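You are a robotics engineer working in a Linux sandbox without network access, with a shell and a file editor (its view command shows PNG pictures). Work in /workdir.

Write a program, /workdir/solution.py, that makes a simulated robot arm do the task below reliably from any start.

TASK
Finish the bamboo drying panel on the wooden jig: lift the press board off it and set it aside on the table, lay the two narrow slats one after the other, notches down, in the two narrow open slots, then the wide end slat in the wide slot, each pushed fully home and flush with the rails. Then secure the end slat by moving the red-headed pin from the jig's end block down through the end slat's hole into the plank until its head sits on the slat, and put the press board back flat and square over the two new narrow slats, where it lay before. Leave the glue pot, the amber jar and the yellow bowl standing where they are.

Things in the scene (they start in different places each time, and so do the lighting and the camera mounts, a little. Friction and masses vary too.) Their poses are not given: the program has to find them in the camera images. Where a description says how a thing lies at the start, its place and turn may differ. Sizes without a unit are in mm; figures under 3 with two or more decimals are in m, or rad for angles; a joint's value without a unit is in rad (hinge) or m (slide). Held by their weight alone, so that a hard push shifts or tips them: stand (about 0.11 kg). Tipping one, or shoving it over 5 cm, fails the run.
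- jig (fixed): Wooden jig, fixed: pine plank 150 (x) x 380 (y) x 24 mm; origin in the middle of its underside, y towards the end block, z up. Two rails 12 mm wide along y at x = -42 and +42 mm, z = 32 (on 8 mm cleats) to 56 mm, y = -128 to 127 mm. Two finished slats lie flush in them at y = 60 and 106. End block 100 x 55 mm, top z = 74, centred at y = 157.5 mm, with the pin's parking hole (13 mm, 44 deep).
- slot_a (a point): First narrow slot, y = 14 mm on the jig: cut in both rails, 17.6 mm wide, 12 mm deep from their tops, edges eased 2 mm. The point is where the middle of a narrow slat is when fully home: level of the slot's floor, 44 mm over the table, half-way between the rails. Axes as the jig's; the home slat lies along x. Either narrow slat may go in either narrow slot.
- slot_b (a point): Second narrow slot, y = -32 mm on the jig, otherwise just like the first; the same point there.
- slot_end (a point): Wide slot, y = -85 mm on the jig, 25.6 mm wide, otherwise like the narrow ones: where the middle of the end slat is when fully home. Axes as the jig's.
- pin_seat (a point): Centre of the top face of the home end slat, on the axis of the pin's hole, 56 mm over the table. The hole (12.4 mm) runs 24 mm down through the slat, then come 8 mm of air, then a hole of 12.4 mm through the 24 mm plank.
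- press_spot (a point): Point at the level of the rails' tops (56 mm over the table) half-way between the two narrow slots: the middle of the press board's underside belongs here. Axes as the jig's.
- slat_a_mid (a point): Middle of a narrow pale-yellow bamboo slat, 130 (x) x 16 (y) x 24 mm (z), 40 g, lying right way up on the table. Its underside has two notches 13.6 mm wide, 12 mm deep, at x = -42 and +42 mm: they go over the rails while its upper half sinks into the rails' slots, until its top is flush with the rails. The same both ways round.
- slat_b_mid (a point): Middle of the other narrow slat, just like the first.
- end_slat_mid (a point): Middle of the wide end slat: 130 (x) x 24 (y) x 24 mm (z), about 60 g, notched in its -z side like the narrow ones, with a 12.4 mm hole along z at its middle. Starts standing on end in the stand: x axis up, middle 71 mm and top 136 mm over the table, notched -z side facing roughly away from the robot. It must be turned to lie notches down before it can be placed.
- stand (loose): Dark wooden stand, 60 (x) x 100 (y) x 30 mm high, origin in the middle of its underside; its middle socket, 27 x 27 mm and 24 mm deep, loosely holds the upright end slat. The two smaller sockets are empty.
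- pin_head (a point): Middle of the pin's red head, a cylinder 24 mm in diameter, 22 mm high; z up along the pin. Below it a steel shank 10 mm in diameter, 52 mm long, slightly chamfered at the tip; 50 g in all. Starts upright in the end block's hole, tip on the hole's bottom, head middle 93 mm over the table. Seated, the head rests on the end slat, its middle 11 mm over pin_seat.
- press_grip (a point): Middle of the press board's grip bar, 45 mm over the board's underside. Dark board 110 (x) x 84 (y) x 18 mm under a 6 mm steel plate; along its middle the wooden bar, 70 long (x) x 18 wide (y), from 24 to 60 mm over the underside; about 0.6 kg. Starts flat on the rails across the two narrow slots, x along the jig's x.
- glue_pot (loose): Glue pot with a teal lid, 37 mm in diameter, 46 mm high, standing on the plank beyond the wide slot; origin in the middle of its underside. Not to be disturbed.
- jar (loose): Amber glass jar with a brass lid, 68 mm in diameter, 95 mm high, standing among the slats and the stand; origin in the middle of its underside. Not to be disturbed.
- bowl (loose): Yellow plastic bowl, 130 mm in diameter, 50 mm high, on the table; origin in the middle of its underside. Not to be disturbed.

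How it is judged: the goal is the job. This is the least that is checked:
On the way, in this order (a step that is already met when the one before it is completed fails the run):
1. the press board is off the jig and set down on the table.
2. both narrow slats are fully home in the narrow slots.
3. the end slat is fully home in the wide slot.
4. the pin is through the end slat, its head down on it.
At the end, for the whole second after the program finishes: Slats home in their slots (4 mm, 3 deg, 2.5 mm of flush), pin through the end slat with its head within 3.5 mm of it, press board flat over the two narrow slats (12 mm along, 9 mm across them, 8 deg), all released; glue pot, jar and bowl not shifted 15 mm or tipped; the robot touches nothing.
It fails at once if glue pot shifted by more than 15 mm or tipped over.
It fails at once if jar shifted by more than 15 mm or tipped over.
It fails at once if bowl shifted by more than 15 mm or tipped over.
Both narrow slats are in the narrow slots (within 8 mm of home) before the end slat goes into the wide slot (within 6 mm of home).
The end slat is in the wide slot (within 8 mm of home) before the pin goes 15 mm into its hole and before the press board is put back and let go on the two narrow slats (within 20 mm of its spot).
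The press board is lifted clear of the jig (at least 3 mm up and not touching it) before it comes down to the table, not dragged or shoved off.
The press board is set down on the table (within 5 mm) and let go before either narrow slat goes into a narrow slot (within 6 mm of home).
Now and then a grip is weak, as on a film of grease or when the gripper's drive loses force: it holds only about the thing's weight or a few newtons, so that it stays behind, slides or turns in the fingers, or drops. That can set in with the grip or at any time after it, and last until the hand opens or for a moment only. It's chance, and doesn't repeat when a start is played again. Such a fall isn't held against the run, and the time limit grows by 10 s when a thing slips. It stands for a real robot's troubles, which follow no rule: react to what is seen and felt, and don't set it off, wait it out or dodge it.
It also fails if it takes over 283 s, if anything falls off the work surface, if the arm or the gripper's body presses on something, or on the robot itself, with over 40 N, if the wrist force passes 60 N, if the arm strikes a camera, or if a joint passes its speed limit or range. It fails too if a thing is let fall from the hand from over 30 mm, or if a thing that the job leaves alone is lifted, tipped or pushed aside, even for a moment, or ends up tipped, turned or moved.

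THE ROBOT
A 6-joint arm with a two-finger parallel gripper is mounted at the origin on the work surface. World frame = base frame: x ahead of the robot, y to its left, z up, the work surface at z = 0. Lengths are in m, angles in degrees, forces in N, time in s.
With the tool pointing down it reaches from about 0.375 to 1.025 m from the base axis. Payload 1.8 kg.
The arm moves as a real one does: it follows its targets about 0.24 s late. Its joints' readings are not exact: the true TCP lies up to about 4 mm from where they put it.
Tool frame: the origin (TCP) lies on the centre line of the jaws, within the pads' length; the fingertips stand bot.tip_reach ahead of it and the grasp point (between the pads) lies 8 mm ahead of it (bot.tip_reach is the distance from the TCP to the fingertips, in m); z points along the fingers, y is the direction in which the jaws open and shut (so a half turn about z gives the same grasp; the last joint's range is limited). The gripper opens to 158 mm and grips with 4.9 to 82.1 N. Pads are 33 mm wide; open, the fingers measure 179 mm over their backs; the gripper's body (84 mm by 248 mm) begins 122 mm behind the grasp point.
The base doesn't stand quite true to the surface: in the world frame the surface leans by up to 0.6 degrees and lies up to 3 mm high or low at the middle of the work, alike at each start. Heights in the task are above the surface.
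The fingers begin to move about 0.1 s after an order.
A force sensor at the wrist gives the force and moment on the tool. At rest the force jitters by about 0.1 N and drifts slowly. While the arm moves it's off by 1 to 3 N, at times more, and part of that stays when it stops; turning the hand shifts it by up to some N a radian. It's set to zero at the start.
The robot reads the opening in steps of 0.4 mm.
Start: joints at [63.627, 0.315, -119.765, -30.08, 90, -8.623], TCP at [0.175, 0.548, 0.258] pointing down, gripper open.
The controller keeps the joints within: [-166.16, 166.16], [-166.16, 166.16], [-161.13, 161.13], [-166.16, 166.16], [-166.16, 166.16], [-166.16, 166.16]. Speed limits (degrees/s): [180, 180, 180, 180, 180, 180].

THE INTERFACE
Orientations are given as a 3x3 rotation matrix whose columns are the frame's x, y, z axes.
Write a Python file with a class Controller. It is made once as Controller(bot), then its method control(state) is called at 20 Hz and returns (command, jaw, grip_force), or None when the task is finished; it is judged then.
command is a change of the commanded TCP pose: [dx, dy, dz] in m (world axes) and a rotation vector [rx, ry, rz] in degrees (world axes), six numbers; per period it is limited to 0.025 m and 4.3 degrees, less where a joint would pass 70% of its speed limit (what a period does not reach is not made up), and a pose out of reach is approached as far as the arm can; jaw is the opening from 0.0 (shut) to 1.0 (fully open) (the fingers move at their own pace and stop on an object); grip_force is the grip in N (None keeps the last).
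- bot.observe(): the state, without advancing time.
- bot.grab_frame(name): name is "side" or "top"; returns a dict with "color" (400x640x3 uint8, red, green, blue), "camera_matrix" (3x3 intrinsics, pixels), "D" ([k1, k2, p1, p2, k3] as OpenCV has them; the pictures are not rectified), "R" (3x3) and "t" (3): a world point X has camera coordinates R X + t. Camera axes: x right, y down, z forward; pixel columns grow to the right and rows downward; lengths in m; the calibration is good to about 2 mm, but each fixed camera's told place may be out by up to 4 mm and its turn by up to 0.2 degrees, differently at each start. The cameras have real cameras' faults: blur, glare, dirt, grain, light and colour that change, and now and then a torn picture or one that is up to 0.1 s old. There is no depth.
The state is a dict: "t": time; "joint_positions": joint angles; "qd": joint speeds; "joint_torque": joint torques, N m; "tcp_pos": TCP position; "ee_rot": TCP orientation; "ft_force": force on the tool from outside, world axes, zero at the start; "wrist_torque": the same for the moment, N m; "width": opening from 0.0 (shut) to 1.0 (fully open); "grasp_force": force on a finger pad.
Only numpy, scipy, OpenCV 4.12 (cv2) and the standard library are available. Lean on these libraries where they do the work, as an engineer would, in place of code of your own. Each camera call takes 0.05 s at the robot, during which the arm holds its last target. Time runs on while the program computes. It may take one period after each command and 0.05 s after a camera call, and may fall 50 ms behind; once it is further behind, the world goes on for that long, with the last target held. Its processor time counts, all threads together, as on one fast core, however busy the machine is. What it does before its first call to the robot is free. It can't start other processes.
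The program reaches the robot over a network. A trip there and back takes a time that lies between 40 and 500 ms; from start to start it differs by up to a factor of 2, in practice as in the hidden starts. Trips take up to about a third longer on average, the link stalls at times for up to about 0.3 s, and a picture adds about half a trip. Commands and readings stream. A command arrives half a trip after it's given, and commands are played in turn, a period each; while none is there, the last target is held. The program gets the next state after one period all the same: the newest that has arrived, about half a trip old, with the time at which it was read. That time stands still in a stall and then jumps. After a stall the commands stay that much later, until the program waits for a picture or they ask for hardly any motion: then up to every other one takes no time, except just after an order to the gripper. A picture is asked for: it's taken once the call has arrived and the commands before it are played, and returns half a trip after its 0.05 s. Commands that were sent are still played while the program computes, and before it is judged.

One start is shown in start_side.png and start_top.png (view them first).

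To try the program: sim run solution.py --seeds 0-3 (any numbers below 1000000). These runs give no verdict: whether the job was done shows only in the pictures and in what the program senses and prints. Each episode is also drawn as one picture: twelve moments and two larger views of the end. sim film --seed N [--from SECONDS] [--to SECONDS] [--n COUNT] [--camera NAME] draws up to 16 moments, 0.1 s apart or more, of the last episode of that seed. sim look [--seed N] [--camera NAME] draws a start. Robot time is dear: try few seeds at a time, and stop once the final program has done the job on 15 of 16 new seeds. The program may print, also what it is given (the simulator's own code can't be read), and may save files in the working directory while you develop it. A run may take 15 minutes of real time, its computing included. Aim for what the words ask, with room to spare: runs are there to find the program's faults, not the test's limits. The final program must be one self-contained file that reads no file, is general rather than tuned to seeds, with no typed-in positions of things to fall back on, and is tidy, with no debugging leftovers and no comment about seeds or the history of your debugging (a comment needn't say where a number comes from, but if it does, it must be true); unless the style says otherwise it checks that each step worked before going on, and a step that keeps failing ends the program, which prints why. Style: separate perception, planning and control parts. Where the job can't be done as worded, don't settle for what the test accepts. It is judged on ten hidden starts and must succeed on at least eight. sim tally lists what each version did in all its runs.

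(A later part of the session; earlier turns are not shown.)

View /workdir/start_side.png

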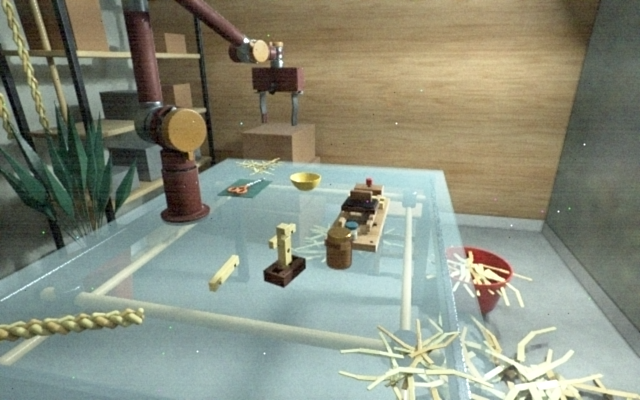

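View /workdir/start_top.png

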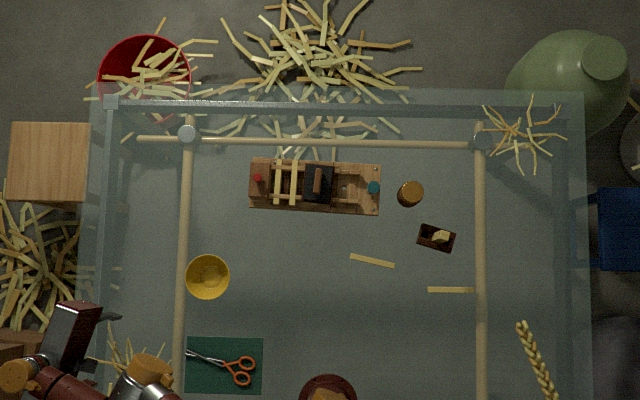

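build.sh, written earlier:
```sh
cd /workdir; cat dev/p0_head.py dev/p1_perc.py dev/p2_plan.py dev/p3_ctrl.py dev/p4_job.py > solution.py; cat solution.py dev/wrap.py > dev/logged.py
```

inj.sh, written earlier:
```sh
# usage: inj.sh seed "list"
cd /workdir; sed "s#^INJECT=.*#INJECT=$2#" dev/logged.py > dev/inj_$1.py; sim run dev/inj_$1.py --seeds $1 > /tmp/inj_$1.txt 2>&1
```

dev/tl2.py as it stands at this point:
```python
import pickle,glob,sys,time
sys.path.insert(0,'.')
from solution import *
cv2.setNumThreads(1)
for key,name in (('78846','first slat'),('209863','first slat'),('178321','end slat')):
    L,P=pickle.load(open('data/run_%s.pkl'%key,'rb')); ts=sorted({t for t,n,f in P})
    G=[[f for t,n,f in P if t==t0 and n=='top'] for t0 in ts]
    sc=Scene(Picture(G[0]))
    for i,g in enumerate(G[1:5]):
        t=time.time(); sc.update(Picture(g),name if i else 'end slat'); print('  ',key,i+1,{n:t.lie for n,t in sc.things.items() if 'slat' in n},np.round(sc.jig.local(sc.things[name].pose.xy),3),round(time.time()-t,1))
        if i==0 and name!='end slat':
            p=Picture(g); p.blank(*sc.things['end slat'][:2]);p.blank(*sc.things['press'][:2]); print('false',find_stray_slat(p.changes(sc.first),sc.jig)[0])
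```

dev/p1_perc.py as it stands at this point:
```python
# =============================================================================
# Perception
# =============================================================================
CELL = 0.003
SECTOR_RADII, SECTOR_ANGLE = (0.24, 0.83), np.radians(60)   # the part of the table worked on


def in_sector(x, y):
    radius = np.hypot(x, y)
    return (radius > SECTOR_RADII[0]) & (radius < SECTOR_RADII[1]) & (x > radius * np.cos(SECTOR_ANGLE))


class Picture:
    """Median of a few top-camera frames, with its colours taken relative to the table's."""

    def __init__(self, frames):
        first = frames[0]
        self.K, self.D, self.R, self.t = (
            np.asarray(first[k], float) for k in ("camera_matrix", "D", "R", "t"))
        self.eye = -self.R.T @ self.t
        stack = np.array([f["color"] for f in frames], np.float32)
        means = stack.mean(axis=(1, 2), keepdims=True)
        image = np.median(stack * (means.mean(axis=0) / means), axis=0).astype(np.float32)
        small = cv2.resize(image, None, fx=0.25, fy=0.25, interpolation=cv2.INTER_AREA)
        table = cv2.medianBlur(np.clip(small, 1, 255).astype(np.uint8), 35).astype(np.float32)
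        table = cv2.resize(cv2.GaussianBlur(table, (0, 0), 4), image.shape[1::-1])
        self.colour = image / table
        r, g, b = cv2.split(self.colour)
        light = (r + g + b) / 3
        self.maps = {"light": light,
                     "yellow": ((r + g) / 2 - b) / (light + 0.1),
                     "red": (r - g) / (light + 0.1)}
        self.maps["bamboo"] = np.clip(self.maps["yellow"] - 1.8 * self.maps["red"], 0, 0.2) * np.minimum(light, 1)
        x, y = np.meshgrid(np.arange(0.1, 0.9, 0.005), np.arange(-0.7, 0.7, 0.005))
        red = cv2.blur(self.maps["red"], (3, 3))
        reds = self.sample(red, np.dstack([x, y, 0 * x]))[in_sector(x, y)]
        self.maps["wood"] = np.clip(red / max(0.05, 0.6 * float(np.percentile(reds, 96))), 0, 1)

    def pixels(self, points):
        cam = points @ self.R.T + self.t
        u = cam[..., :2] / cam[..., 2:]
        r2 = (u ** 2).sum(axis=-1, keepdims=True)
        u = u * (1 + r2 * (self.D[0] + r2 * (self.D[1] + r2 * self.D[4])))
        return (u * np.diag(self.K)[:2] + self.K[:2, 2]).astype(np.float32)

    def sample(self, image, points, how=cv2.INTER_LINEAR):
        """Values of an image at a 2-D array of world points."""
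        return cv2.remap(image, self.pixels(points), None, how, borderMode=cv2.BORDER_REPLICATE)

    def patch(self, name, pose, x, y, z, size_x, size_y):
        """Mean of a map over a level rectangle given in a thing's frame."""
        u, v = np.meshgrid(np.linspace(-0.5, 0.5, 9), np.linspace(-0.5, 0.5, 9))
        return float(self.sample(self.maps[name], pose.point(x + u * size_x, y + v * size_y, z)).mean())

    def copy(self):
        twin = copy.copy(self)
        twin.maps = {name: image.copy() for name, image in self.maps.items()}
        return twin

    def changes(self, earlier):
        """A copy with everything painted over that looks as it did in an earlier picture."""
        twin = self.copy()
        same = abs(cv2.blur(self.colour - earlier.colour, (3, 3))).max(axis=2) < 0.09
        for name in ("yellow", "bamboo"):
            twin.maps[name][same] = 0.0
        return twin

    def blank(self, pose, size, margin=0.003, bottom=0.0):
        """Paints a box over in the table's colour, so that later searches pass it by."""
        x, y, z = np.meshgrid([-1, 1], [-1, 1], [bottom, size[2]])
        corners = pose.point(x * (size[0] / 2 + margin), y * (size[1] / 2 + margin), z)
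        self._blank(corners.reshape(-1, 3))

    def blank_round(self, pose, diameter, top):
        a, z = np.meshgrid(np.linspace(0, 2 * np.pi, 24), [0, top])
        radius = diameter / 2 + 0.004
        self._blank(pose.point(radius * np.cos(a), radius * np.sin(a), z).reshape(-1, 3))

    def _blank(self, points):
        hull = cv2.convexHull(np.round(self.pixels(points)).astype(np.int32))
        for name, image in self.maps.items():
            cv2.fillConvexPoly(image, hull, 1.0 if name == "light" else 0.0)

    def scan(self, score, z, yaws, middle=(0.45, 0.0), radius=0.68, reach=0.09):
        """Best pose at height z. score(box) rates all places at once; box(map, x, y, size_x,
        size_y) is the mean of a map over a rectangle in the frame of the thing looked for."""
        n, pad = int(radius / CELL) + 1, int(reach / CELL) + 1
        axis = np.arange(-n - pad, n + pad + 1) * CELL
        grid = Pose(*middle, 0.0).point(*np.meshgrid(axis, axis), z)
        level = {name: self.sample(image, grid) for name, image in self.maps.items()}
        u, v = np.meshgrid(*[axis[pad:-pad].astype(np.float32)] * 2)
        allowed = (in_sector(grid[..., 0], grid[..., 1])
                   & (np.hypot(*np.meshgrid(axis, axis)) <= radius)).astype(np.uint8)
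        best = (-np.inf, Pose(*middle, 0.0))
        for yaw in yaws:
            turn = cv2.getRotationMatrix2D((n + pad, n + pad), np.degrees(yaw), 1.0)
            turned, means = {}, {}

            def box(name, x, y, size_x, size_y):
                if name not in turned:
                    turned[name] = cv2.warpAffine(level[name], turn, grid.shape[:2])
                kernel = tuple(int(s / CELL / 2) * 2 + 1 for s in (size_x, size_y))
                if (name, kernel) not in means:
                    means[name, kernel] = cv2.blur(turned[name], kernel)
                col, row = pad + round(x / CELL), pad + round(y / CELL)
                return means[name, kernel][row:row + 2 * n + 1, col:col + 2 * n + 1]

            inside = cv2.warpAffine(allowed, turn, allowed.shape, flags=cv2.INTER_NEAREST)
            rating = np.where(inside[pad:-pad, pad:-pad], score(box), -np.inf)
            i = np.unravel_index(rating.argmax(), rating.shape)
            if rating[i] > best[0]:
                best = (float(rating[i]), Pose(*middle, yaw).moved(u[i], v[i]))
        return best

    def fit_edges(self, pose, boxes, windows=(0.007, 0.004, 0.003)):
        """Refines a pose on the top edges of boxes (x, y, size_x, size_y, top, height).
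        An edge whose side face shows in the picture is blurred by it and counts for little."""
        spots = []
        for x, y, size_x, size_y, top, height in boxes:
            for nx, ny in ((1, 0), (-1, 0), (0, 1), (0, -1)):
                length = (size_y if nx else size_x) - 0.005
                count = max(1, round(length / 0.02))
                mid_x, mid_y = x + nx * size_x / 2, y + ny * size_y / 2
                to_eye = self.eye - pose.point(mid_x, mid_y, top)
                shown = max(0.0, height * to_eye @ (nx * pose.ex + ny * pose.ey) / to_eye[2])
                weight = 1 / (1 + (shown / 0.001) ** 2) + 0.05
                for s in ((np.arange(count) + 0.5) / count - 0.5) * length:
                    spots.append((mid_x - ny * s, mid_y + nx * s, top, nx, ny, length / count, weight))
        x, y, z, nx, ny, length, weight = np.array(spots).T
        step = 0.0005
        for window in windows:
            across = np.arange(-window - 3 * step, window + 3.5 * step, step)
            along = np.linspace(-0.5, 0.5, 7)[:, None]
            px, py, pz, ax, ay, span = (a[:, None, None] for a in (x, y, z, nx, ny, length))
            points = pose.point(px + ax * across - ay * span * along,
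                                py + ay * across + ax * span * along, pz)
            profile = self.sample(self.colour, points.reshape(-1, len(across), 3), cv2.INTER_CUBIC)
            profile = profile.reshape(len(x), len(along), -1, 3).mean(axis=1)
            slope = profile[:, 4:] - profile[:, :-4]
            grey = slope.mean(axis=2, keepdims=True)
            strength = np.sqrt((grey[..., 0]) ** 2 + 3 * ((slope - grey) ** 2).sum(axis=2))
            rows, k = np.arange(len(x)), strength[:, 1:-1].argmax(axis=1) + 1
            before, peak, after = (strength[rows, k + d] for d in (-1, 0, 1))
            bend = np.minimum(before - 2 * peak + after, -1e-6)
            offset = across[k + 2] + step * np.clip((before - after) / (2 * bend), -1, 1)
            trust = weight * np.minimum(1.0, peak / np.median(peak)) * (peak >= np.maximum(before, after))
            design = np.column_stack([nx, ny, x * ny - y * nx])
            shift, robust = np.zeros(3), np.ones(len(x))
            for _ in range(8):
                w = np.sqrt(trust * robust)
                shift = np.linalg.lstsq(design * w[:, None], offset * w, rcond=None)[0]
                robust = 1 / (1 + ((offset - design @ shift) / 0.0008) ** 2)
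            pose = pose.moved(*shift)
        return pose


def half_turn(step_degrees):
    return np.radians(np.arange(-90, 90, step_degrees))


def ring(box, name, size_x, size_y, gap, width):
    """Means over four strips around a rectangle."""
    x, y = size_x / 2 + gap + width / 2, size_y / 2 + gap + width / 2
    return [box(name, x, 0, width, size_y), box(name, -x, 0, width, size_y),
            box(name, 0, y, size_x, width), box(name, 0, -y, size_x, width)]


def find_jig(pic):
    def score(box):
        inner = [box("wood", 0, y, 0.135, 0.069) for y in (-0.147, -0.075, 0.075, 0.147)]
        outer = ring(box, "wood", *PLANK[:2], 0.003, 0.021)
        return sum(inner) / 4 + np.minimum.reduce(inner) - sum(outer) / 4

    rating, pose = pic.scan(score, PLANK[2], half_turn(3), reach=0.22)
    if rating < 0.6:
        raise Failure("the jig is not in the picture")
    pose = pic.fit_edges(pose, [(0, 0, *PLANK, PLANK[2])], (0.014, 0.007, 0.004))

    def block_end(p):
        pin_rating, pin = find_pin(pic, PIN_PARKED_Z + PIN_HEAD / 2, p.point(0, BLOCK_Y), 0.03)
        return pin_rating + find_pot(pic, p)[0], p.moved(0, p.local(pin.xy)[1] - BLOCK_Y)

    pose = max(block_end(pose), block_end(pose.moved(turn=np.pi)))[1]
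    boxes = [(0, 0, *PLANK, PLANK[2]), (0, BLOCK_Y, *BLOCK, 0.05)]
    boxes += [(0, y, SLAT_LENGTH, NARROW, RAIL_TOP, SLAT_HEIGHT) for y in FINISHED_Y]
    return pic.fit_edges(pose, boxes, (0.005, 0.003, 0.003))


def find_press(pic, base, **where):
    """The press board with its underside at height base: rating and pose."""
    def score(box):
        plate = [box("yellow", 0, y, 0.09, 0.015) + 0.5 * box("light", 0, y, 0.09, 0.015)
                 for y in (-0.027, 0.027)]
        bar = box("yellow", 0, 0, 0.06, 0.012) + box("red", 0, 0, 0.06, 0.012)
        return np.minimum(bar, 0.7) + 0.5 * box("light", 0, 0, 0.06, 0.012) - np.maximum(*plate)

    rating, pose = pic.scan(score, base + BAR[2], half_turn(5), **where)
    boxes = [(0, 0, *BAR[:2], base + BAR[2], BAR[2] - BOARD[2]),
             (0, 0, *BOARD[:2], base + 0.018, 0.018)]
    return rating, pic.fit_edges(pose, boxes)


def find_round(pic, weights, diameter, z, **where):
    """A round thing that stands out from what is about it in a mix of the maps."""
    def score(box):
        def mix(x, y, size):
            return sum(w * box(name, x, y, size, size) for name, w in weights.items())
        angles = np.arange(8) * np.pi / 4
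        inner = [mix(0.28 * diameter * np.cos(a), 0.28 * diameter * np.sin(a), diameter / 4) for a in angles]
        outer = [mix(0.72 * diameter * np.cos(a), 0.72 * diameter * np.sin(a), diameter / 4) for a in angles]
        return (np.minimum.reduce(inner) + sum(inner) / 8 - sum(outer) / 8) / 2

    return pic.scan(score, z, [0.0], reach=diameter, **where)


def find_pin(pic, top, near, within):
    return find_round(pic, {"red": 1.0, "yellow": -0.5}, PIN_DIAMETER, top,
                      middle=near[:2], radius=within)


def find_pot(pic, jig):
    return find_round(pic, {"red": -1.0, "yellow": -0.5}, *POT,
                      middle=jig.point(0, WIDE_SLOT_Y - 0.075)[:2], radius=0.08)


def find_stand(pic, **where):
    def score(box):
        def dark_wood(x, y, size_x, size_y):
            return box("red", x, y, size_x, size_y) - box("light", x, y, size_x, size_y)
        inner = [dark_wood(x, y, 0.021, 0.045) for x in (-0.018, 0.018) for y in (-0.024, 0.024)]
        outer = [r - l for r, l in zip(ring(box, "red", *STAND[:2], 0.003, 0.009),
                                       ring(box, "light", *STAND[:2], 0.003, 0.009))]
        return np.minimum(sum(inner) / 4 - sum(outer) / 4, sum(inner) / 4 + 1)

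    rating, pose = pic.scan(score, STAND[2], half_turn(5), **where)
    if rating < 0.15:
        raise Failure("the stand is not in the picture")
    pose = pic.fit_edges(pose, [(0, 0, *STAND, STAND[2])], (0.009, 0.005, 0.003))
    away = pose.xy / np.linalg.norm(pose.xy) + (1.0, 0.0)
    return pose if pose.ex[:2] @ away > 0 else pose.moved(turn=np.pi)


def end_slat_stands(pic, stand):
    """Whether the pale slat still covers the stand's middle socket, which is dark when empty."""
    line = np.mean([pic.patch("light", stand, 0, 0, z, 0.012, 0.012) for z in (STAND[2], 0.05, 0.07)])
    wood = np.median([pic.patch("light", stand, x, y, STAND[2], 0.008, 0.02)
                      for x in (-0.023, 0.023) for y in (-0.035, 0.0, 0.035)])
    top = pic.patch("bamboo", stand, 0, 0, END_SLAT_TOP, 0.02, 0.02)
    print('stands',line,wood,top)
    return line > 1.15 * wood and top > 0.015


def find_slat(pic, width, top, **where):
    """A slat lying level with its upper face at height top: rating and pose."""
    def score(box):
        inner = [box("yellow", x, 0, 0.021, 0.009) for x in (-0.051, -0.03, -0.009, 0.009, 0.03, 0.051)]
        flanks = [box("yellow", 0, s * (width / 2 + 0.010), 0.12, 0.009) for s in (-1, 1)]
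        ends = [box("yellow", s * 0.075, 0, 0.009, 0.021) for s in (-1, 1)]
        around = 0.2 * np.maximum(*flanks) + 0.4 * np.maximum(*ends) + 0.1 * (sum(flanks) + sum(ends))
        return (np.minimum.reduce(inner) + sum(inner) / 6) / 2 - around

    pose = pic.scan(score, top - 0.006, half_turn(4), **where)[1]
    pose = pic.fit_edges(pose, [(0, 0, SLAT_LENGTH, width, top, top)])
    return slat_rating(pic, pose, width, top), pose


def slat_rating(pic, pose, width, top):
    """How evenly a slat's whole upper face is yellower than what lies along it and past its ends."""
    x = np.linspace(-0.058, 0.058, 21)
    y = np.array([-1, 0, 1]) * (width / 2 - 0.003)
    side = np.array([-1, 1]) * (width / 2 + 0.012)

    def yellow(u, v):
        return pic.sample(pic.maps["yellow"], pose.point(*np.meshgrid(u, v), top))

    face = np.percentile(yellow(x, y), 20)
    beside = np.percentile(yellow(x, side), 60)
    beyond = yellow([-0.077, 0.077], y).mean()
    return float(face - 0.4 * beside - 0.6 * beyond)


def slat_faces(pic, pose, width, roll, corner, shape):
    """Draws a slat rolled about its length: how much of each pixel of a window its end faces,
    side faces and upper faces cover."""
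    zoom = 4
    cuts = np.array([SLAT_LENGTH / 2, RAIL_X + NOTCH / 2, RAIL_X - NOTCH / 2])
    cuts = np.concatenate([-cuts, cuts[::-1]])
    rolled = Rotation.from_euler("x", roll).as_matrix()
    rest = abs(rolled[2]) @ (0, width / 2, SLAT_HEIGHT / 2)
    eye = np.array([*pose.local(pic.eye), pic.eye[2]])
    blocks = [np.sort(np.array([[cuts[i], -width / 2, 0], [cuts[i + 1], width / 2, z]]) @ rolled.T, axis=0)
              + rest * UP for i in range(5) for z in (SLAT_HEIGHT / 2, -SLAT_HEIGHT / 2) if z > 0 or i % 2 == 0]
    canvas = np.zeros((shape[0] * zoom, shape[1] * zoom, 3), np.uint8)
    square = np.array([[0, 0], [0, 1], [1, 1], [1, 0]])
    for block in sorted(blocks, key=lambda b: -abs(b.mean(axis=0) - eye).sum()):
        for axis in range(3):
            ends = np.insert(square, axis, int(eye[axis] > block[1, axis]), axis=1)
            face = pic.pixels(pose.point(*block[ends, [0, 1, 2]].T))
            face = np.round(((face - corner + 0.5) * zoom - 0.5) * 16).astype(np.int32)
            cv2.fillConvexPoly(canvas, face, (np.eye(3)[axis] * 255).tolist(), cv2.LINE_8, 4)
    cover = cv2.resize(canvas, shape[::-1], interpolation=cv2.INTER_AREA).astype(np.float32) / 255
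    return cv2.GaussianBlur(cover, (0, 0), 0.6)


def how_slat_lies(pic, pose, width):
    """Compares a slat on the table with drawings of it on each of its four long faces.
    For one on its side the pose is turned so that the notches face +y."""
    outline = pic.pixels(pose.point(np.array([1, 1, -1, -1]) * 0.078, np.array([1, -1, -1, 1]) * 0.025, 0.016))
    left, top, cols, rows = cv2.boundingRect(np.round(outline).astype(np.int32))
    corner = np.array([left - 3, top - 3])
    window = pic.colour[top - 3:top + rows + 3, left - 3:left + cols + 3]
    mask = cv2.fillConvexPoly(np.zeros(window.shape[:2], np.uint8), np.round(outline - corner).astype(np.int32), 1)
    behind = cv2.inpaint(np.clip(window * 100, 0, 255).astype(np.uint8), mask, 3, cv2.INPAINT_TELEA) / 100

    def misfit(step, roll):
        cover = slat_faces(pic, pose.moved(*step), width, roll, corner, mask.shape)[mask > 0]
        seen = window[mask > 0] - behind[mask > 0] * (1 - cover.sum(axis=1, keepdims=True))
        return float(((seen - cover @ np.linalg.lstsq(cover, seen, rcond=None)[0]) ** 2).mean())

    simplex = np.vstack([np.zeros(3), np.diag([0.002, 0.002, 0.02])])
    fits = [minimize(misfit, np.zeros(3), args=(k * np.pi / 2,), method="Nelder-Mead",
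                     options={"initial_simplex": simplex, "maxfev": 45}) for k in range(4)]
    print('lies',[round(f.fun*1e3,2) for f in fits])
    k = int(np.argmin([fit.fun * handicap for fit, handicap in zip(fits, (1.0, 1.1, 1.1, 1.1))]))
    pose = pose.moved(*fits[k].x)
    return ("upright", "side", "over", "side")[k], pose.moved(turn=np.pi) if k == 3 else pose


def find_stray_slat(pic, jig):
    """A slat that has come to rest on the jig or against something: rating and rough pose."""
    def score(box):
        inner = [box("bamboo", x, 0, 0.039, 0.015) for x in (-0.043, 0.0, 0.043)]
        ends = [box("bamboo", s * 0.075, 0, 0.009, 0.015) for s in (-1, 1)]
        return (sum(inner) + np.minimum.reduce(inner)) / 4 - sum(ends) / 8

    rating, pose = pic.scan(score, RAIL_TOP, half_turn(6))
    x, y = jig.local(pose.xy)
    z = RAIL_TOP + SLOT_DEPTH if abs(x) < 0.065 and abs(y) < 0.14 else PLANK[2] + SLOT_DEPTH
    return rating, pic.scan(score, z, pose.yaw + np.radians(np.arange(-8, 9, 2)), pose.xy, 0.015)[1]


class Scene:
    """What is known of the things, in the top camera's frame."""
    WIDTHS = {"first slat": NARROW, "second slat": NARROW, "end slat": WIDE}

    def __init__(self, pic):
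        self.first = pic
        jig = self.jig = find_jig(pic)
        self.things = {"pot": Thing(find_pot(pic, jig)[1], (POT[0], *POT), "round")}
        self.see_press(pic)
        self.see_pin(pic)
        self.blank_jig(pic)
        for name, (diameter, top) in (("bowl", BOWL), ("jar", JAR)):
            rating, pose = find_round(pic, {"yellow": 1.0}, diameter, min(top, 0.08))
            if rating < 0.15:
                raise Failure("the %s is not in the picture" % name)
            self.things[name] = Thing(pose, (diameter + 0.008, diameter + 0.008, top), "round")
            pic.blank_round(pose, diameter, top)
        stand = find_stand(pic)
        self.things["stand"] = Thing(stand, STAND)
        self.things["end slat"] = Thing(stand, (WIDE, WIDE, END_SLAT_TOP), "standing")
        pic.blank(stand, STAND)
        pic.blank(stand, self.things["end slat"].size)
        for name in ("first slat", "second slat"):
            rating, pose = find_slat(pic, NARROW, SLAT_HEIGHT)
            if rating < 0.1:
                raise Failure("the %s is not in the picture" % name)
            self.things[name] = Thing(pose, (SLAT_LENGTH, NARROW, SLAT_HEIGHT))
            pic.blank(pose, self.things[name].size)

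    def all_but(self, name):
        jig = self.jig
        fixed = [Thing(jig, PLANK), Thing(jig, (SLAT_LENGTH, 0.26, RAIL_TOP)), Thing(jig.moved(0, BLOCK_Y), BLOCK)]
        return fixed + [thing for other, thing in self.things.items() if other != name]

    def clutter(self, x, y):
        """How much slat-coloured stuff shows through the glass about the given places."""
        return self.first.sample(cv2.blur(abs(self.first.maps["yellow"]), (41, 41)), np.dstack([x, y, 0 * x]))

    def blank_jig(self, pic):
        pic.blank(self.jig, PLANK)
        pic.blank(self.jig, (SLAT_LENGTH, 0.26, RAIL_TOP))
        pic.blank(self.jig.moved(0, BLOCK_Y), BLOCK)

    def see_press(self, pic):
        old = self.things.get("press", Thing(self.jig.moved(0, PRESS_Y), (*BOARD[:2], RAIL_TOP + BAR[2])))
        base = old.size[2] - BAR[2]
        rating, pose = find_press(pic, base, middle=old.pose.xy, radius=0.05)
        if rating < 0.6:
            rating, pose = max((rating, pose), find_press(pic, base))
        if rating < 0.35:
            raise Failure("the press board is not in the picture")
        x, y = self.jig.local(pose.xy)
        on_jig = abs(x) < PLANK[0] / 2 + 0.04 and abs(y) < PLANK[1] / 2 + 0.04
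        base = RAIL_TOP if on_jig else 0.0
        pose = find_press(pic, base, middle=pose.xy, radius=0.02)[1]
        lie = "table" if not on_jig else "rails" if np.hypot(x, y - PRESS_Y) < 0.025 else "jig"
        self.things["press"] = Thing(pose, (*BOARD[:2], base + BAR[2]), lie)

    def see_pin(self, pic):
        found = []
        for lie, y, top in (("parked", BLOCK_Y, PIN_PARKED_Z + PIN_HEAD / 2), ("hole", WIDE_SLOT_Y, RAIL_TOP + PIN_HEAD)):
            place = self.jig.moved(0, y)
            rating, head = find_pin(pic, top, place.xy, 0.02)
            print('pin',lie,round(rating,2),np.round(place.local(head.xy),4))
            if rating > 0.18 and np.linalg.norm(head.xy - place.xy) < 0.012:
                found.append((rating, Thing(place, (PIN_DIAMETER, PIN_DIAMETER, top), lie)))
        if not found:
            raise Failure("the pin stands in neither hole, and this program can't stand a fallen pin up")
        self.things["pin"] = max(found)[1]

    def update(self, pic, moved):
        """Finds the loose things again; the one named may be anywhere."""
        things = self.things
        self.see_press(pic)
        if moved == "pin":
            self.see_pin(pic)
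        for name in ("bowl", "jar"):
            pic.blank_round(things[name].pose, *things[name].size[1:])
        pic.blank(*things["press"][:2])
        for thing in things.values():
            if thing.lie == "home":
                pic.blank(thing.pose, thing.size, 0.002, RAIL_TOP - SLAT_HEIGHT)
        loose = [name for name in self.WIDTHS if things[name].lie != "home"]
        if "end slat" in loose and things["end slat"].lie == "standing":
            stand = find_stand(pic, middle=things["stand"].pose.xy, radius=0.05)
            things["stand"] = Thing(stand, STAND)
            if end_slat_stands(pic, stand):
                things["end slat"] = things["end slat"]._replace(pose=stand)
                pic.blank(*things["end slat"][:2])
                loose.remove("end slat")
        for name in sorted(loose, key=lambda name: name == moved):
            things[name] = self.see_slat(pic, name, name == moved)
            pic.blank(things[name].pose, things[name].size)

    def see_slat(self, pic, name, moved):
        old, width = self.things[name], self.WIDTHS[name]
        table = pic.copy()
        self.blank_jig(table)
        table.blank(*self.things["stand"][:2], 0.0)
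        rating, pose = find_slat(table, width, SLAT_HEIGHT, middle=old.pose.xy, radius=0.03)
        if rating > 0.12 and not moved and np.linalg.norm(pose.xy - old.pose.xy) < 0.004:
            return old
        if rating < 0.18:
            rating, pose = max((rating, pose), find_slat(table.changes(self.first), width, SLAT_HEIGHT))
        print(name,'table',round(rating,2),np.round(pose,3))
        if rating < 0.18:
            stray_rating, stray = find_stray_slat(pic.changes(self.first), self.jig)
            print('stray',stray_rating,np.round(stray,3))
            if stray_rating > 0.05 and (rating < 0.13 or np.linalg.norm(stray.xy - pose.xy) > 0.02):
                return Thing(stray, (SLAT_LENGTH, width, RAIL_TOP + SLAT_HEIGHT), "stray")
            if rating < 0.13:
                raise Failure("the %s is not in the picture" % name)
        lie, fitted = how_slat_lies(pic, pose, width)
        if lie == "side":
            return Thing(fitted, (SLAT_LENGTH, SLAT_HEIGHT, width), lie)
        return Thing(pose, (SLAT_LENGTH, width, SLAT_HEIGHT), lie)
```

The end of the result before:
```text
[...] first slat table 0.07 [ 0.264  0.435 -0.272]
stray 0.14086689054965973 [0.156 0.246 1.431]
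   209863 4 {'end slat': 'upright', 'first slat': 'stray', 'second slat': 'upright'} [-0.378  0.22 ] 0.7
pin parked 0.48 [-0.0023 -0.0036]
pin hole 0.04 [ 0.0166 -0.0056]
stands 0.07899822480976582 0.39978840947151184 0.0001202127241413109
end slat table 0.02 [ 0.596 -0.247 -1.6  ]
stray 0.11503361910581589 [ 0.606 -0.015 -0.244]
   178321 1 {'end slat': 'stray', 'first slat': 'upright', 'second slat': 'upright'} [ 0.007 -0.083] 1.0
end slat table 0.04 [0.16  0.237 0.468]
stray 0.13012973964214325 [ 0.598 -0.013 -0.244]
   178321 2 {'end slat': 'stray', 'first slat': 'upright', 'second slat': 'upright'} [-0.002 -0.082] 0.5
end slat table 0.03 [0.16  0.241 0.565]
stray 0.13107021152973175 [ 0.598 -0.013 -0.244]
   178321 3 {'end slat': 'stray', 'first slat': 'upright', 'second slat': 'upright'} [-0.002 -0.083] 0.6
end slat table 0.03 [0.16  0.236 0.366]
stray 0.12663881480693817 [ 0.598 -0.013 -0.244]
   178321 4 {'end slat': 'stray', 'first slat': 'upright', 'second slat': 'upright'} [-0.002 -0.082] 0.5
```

```bash
cd /workdir; sed -i 's/rating, pose = pic.scan(score, RAIL_TOP, half_turn(6))/rating, pose = pic.scan(score, RAIL_TOP, half_turn(6), jig.xy, 0.27)/' dev/p1_perc.py; sh dev/build.sh;  python3 dev/tl2.py | grep false
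cp dev/logged.py dev/roll.py; cat >> dev/roll.py <<'E'

def _run(self):
    self.scene = Scene(self.picture()); self.things=self.scene.things
    yield from self.arm.start()
    yield from self.gauge_along()
    yield from self.remove_press()
    yield from self.gauge_across()
    yield from self.right_slat('end slat')
    gz = corner_depth(np.pi / 4, self.tip) + 0.003
    for name in ('first slat','end slat'):
        for k in range(2):
            t=self.things[name]; print('FORCE',k,name,t.lie,self.arm.state['t'])
            plan = plan_quarter_turn(self.floor(name), self.felt(t.pose).moved(turn=-np.pi / 2), gz, SLAT_LENGTH + 0.024, (45,))
            if plan is None: print('noplan'); break
            yield from self.quarter_turn(name, plan, SLAT_LENGTH, gz, 0.0)
            yield from self.look(name)
        print('RIGHT',self.arm.state['t'])
        yield from self.attempt(name,self.right_slat,name)
Job.run=_run
E
sim run dev/roll.py --seeds 1 > /tmp/r.txt & sh dev/inj.sh 7 "[('fit_slat/travel/move',0.6)]" & sh dev/inj.sh 8 "[('fit_slat/travel/move',1.5)]" &  sh dev/inj.sh 10 "[('quarter_turn/travel/move',0.9)]" & wait; cat /tmp/r.txt /tmp/inj_7.txt /tmp/inj_8.txt /tmp/inj_10.txt | sed 's/np.float64//g' | grep -v '^    pin [ph]'
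```

```text
false 0.08921143412590027
false 0.08150716125965118
seed 1: ran (72.72 s, 2.15 s of it while the program computed)
  peaks (forces smoothed over 0.04 s; joint_speed as a share of its limit): {'wrist_N': 14.61, 'joint_speed': 0.53}
  printed:
    press down 0.0014116335857012607 6.746059474906818
    shift [ 0.0031967  -0.01045869] 0.0001270890278770656
    end slat lies standing False
    plan [ 0.61 -0.34  0.42  0.7   0.68 -0.22  0.42]
    laid -0.0019105758216969894
    end slat table 0.23 [ 0.679 -0.213  0.45 ]
    lies [(15.12), (24.43), (17.33), (19.87)]
    end slat lies upright False
    FORCE 0 first slat upright 70.3333
    noplan
    RIGHT 70.3333
    == 70.3 first slat right_slat
    first slat lies upright False
    FORCE 0 end slat upright 70.3333
    noplan
    RIGHT 70.3333
    == 70.3 end slat right_slat
    end slat lies upright False
    log 218087
seed 1 drawn, picture: /workdir/pics/film_29_1.png
1 run
seed 7: stopped at 283.01 s: out of time (283.01 s, 3.55 s of it while the program computed)
  peaks (forces smoothed over 0.04 s; joint_speed as a share of its limit): {'wrist_N': 32.4, 'joint_speed': 0.55}
  printed:
    == 17.8 press remove_press
    press down 0.0010642829781607882 5.171606594012326
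    shift [ 0.00180962 -0.00013011] 0.00023815619058397547
    == 46.4 end slat right_slat
    end slat lies standing False
    plan [ 0.48 -0.28 -0.37  0.44  0.58 -0.15 -0.37]
    laid -0.0013980555406774113
    end slat table 0.31 [ 0.573 -0.148 -0.329]
    lies [(7.14), (10.28), (7.2), (9.15)]
    end slat lies upright False
    == 74.7 first slat fit_slat
    first slat lies upright False
    INJECTED 84.8417
    Setback with the first slat at 85 s: the thing has left the fingers.
    first slat table 0.1 [ 0.458 -0.084  1.014]
    stray 0.05429747700691223 [ 0.458 -0.081  1.012]
    == 89.5 first slat fit_slat
    first slat lies stray True
    stray feel None 0.003
    first slat table 0.33 [ 0.409 -0.124  1.03 ]
    lies [(4.08), (8.61), (4.81), (8.66)]
    first slat lies upright False
    first slat try 0.0 0.0 12.5 [2.5 2.2]
    first slat try -0.0014 0.0 3.3 [1.6 0.2]
    pushed 0.4
    == 166.4 second slat fit_slat
    second slat lies upright False
    second slat try 0.0 0.0 13.5 [-0.   2.3]
    second slat try -0.0014 0.0 10.7 [-0.1  0.6]
    second slat try 0.0014 0.0 12.8 [0.3 2.7]
    second slat try -0.0028 0.0 1.9 [-1.3  0.1]
    pushed 0.5
    == 204.2 end slat fit_slat
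    end slat lies upright False
    end slat try 0.0 0.0 12.9 [1.6 2.3]
    end slat try -0.0014 0.0 2.4 [-0.5 -0. ]
    pushed 0.5
    == 234.6 pin fit_pin
    pin try 1.4 [1.  1.7]
    pushed 0.5
    == 269.1 press return_press
    press at 0.18951112894611163 -0.0823129285582612 3.0562009124413567
seed 7 drawn, picture: /workdir/pics/film_26_7.png
1 run
seed 8: stopped at 283.01 s: out of time (283.01 s, 3.66 s of it while the program computed)
  peaks (forces smoothed over 0.04 s; joint_speed as a share of its limit): {'wrist_N': 35.79, 'joint_speed': 0.55}
  printed:
    == 18.3 press remove_press
    press down 0.0016160451728777087 7.23294288809349
    shift [ 0.00016071 -0.00104898] 0.00024526858361925
    == 43.5 end slat right_slat
    end slat lies standing False
    plan [ 0.51 -0.5  -0.65  0.61  0.6  -0.38 -1.09]
    laid 2.7635098222553167e-05
    end slat table 0.26 [ 0.599 -0.371 -1.048]
    lies [(15.5), (17.99), (15.57), (17.17)]
    end slat lies upright False
    == 71.1 first slat fit_slat
    first slat lies upright False
    INJECTED 83.0583
    Setback with the first slat at 84 s: the thing has left the fingers.
    first slat table 0.1 [ 0.266  0.439 -0.22 ]
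    stray 0.0918932631611824 [0.564 0.115 0.175]
    == 87.9 first slat fit_slat
    first slat lies stray True
    stray feel 0.05654515570955461 0.0440000017285347
    first slat table 0.34 [ 0.649 -0.209  0.185]
    lies [(5.96), (14.75), (6.8), (13.53)]
    first slat lies upright False
    first slat try 0.0 0.0 1.4 [1.9 0.3]
    pushed 0.4
    == 149.8 second slat fit_slat
    second slat lies upright False
    second slat try 0.0 0.0 1.4 [1.4 0.3]
    pushed 0.4
    == 177.9 end slat fit_slat
    end slat lies upright False
    end slat try 0.0 0.0 13.6 [2.6 0.2]
    end slat try -0.0014 0.0 13.5 [1.  0.3]
    end slat try 0.0014 0.0 12.4 [-0.9  0.4]
    end slat try -0.0028 0.0 15.6 [-1.8  4.1]
    end slat try 0.0028 0.0 13.5 [4.9 0.2]
    end slat try -0.0042 0.0 1.5 [-2.4  0. ]
    pushed 0.4
    == 231.1 pin fit_pin
    pin try 1.3 [1.7 1.4]
    pushed 0.5
    == 265.8 press return_press
    press at -0.1710803527520286 -0.12304561310254446 -0.03707399998972576
seed 8 drawn, picture: /workdir/pics/film_27_8.png
1 run
seed 10: ran (230.1 s, 7.92 s of it while the program computed)
  peaks (forces smoothed over 0.04 s; joint_speed as a share of its limit): {'wrist_N': 13.47, 'joint_speed': 0.48}
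  printed:
    == 20.1 press remove_press
    press down 0.0012565927512382669 6.761569995086942
    shift [ 0.00054009 -0.001821  ] 0.0002441710756624707
    == 43.5 end slat right_slat
    end slat lies standing False
    plan [ 0.6  -0.25 -0.47  0.52  0.48  0.28  0.84]
    INJECTED 54.1417
    Setback with the end slat at 55 s: the thing has left the fingers.
    stands 0.07790627206365268 0.3954264670610428 2.3554679501103237e-05
    end slat table 0.21 [ 0.805  0.048 -1.332]
    lies [(45.98), (41.19), (47.19), (37.15)]
    == 57.5 end slat right_slat
    end slat lies side False
    end slat table 0.28 [ 0.447  0.222 -1.099]
    lies [(32.04), (25.35), (27.23), (19.65)]
    end slat lies side False
    end slat table 0.28 [ 0.446  0.224 -1.1  ]
    lies [(33.66), (26.05), (28.39), (21.24)]
    end slat lies side False
    end slat table 0.28 [ 0.446  0.225 -1.094]
    lies [(33.98), (26.04), (28.46), (21.7)]
    end slat lies side False
    end slat table 0.28 [ 0.446  0.225 -1.095]
    lies [(34.33), (26.23), (28.62), (21.6)]
    Setback with the end slat at 116 s: the end slat will not lie notches down.
    end slat table 0.28 [ 0.446  0.225 -1.095]
    lies [(34.17), (26.14), (27.98), (21.77)]
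    == 117.4 end slat right_slat
    end slat lies side False
    end slat table 0.28 [ 0.446  0.225 -1.095]
    lies [(34.44), (26.43), (29.48), (21.86)]
    end slat lies side False
    end slat table 0.29 [ 0.446  0.225 -1.096]
    lies [(33.61), (26.37), (28.2), (21.35)]
    end slat lies side False
    end slat table 0.28 [ 0.446  0.225 -1.098]
    lies [(34.45), (26.48), (29.22), (21.93)]
    end slat lies side False
    end slat table 0.28 [ 0.446  0.224 -1.097]
    lies [(33.86), (26.11), (27.37), (21.54)]
    Setback with the end slat at 171 s: the end slat will not lie notches down.
    end slat table 0.28 [ 0.446  0.224 -1.097]
    lies [(33.75), (26.01), (28.49), (21.49)]
    == 172.5 end slat right_slat
    end slat lies side False
    end slat table 0.28 [ 0.446  0.225 -1.1  ]
    lies [(36.75), (28.57), (31.27), (23.3)]
    end slat lies side False
    end slat table 0.29 [ 0.446  0.224 -1.096]
    lies [(32.59), (25.44), (27.9), (20.72)]
    end slat lies side False
    end slat table 0.28 [ 0.446  0.225 -1.097]
    lies [(34.13), (26.09), (28.64), (21.79)]
    end slat lies side False
    end slat table 0.29 [ 0.446  0.225 -1.098]
    lies [(33.51), (25.8), (28.43), (21.3)]
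    Setback with the end slat at 226 s: the end slat will not lie notches down.
    end slat table 0.28 [ 0.446  0.224 -1.095]
    lies [(33.8), (26.21), (28.74), (21.63)]
    Stopped: the end slat failed 4 times, last because the end slat will not lie notches down.
    log 178321
seed 10 drawn, picture: /workdir/pics/film_28_10.png
1 run
```

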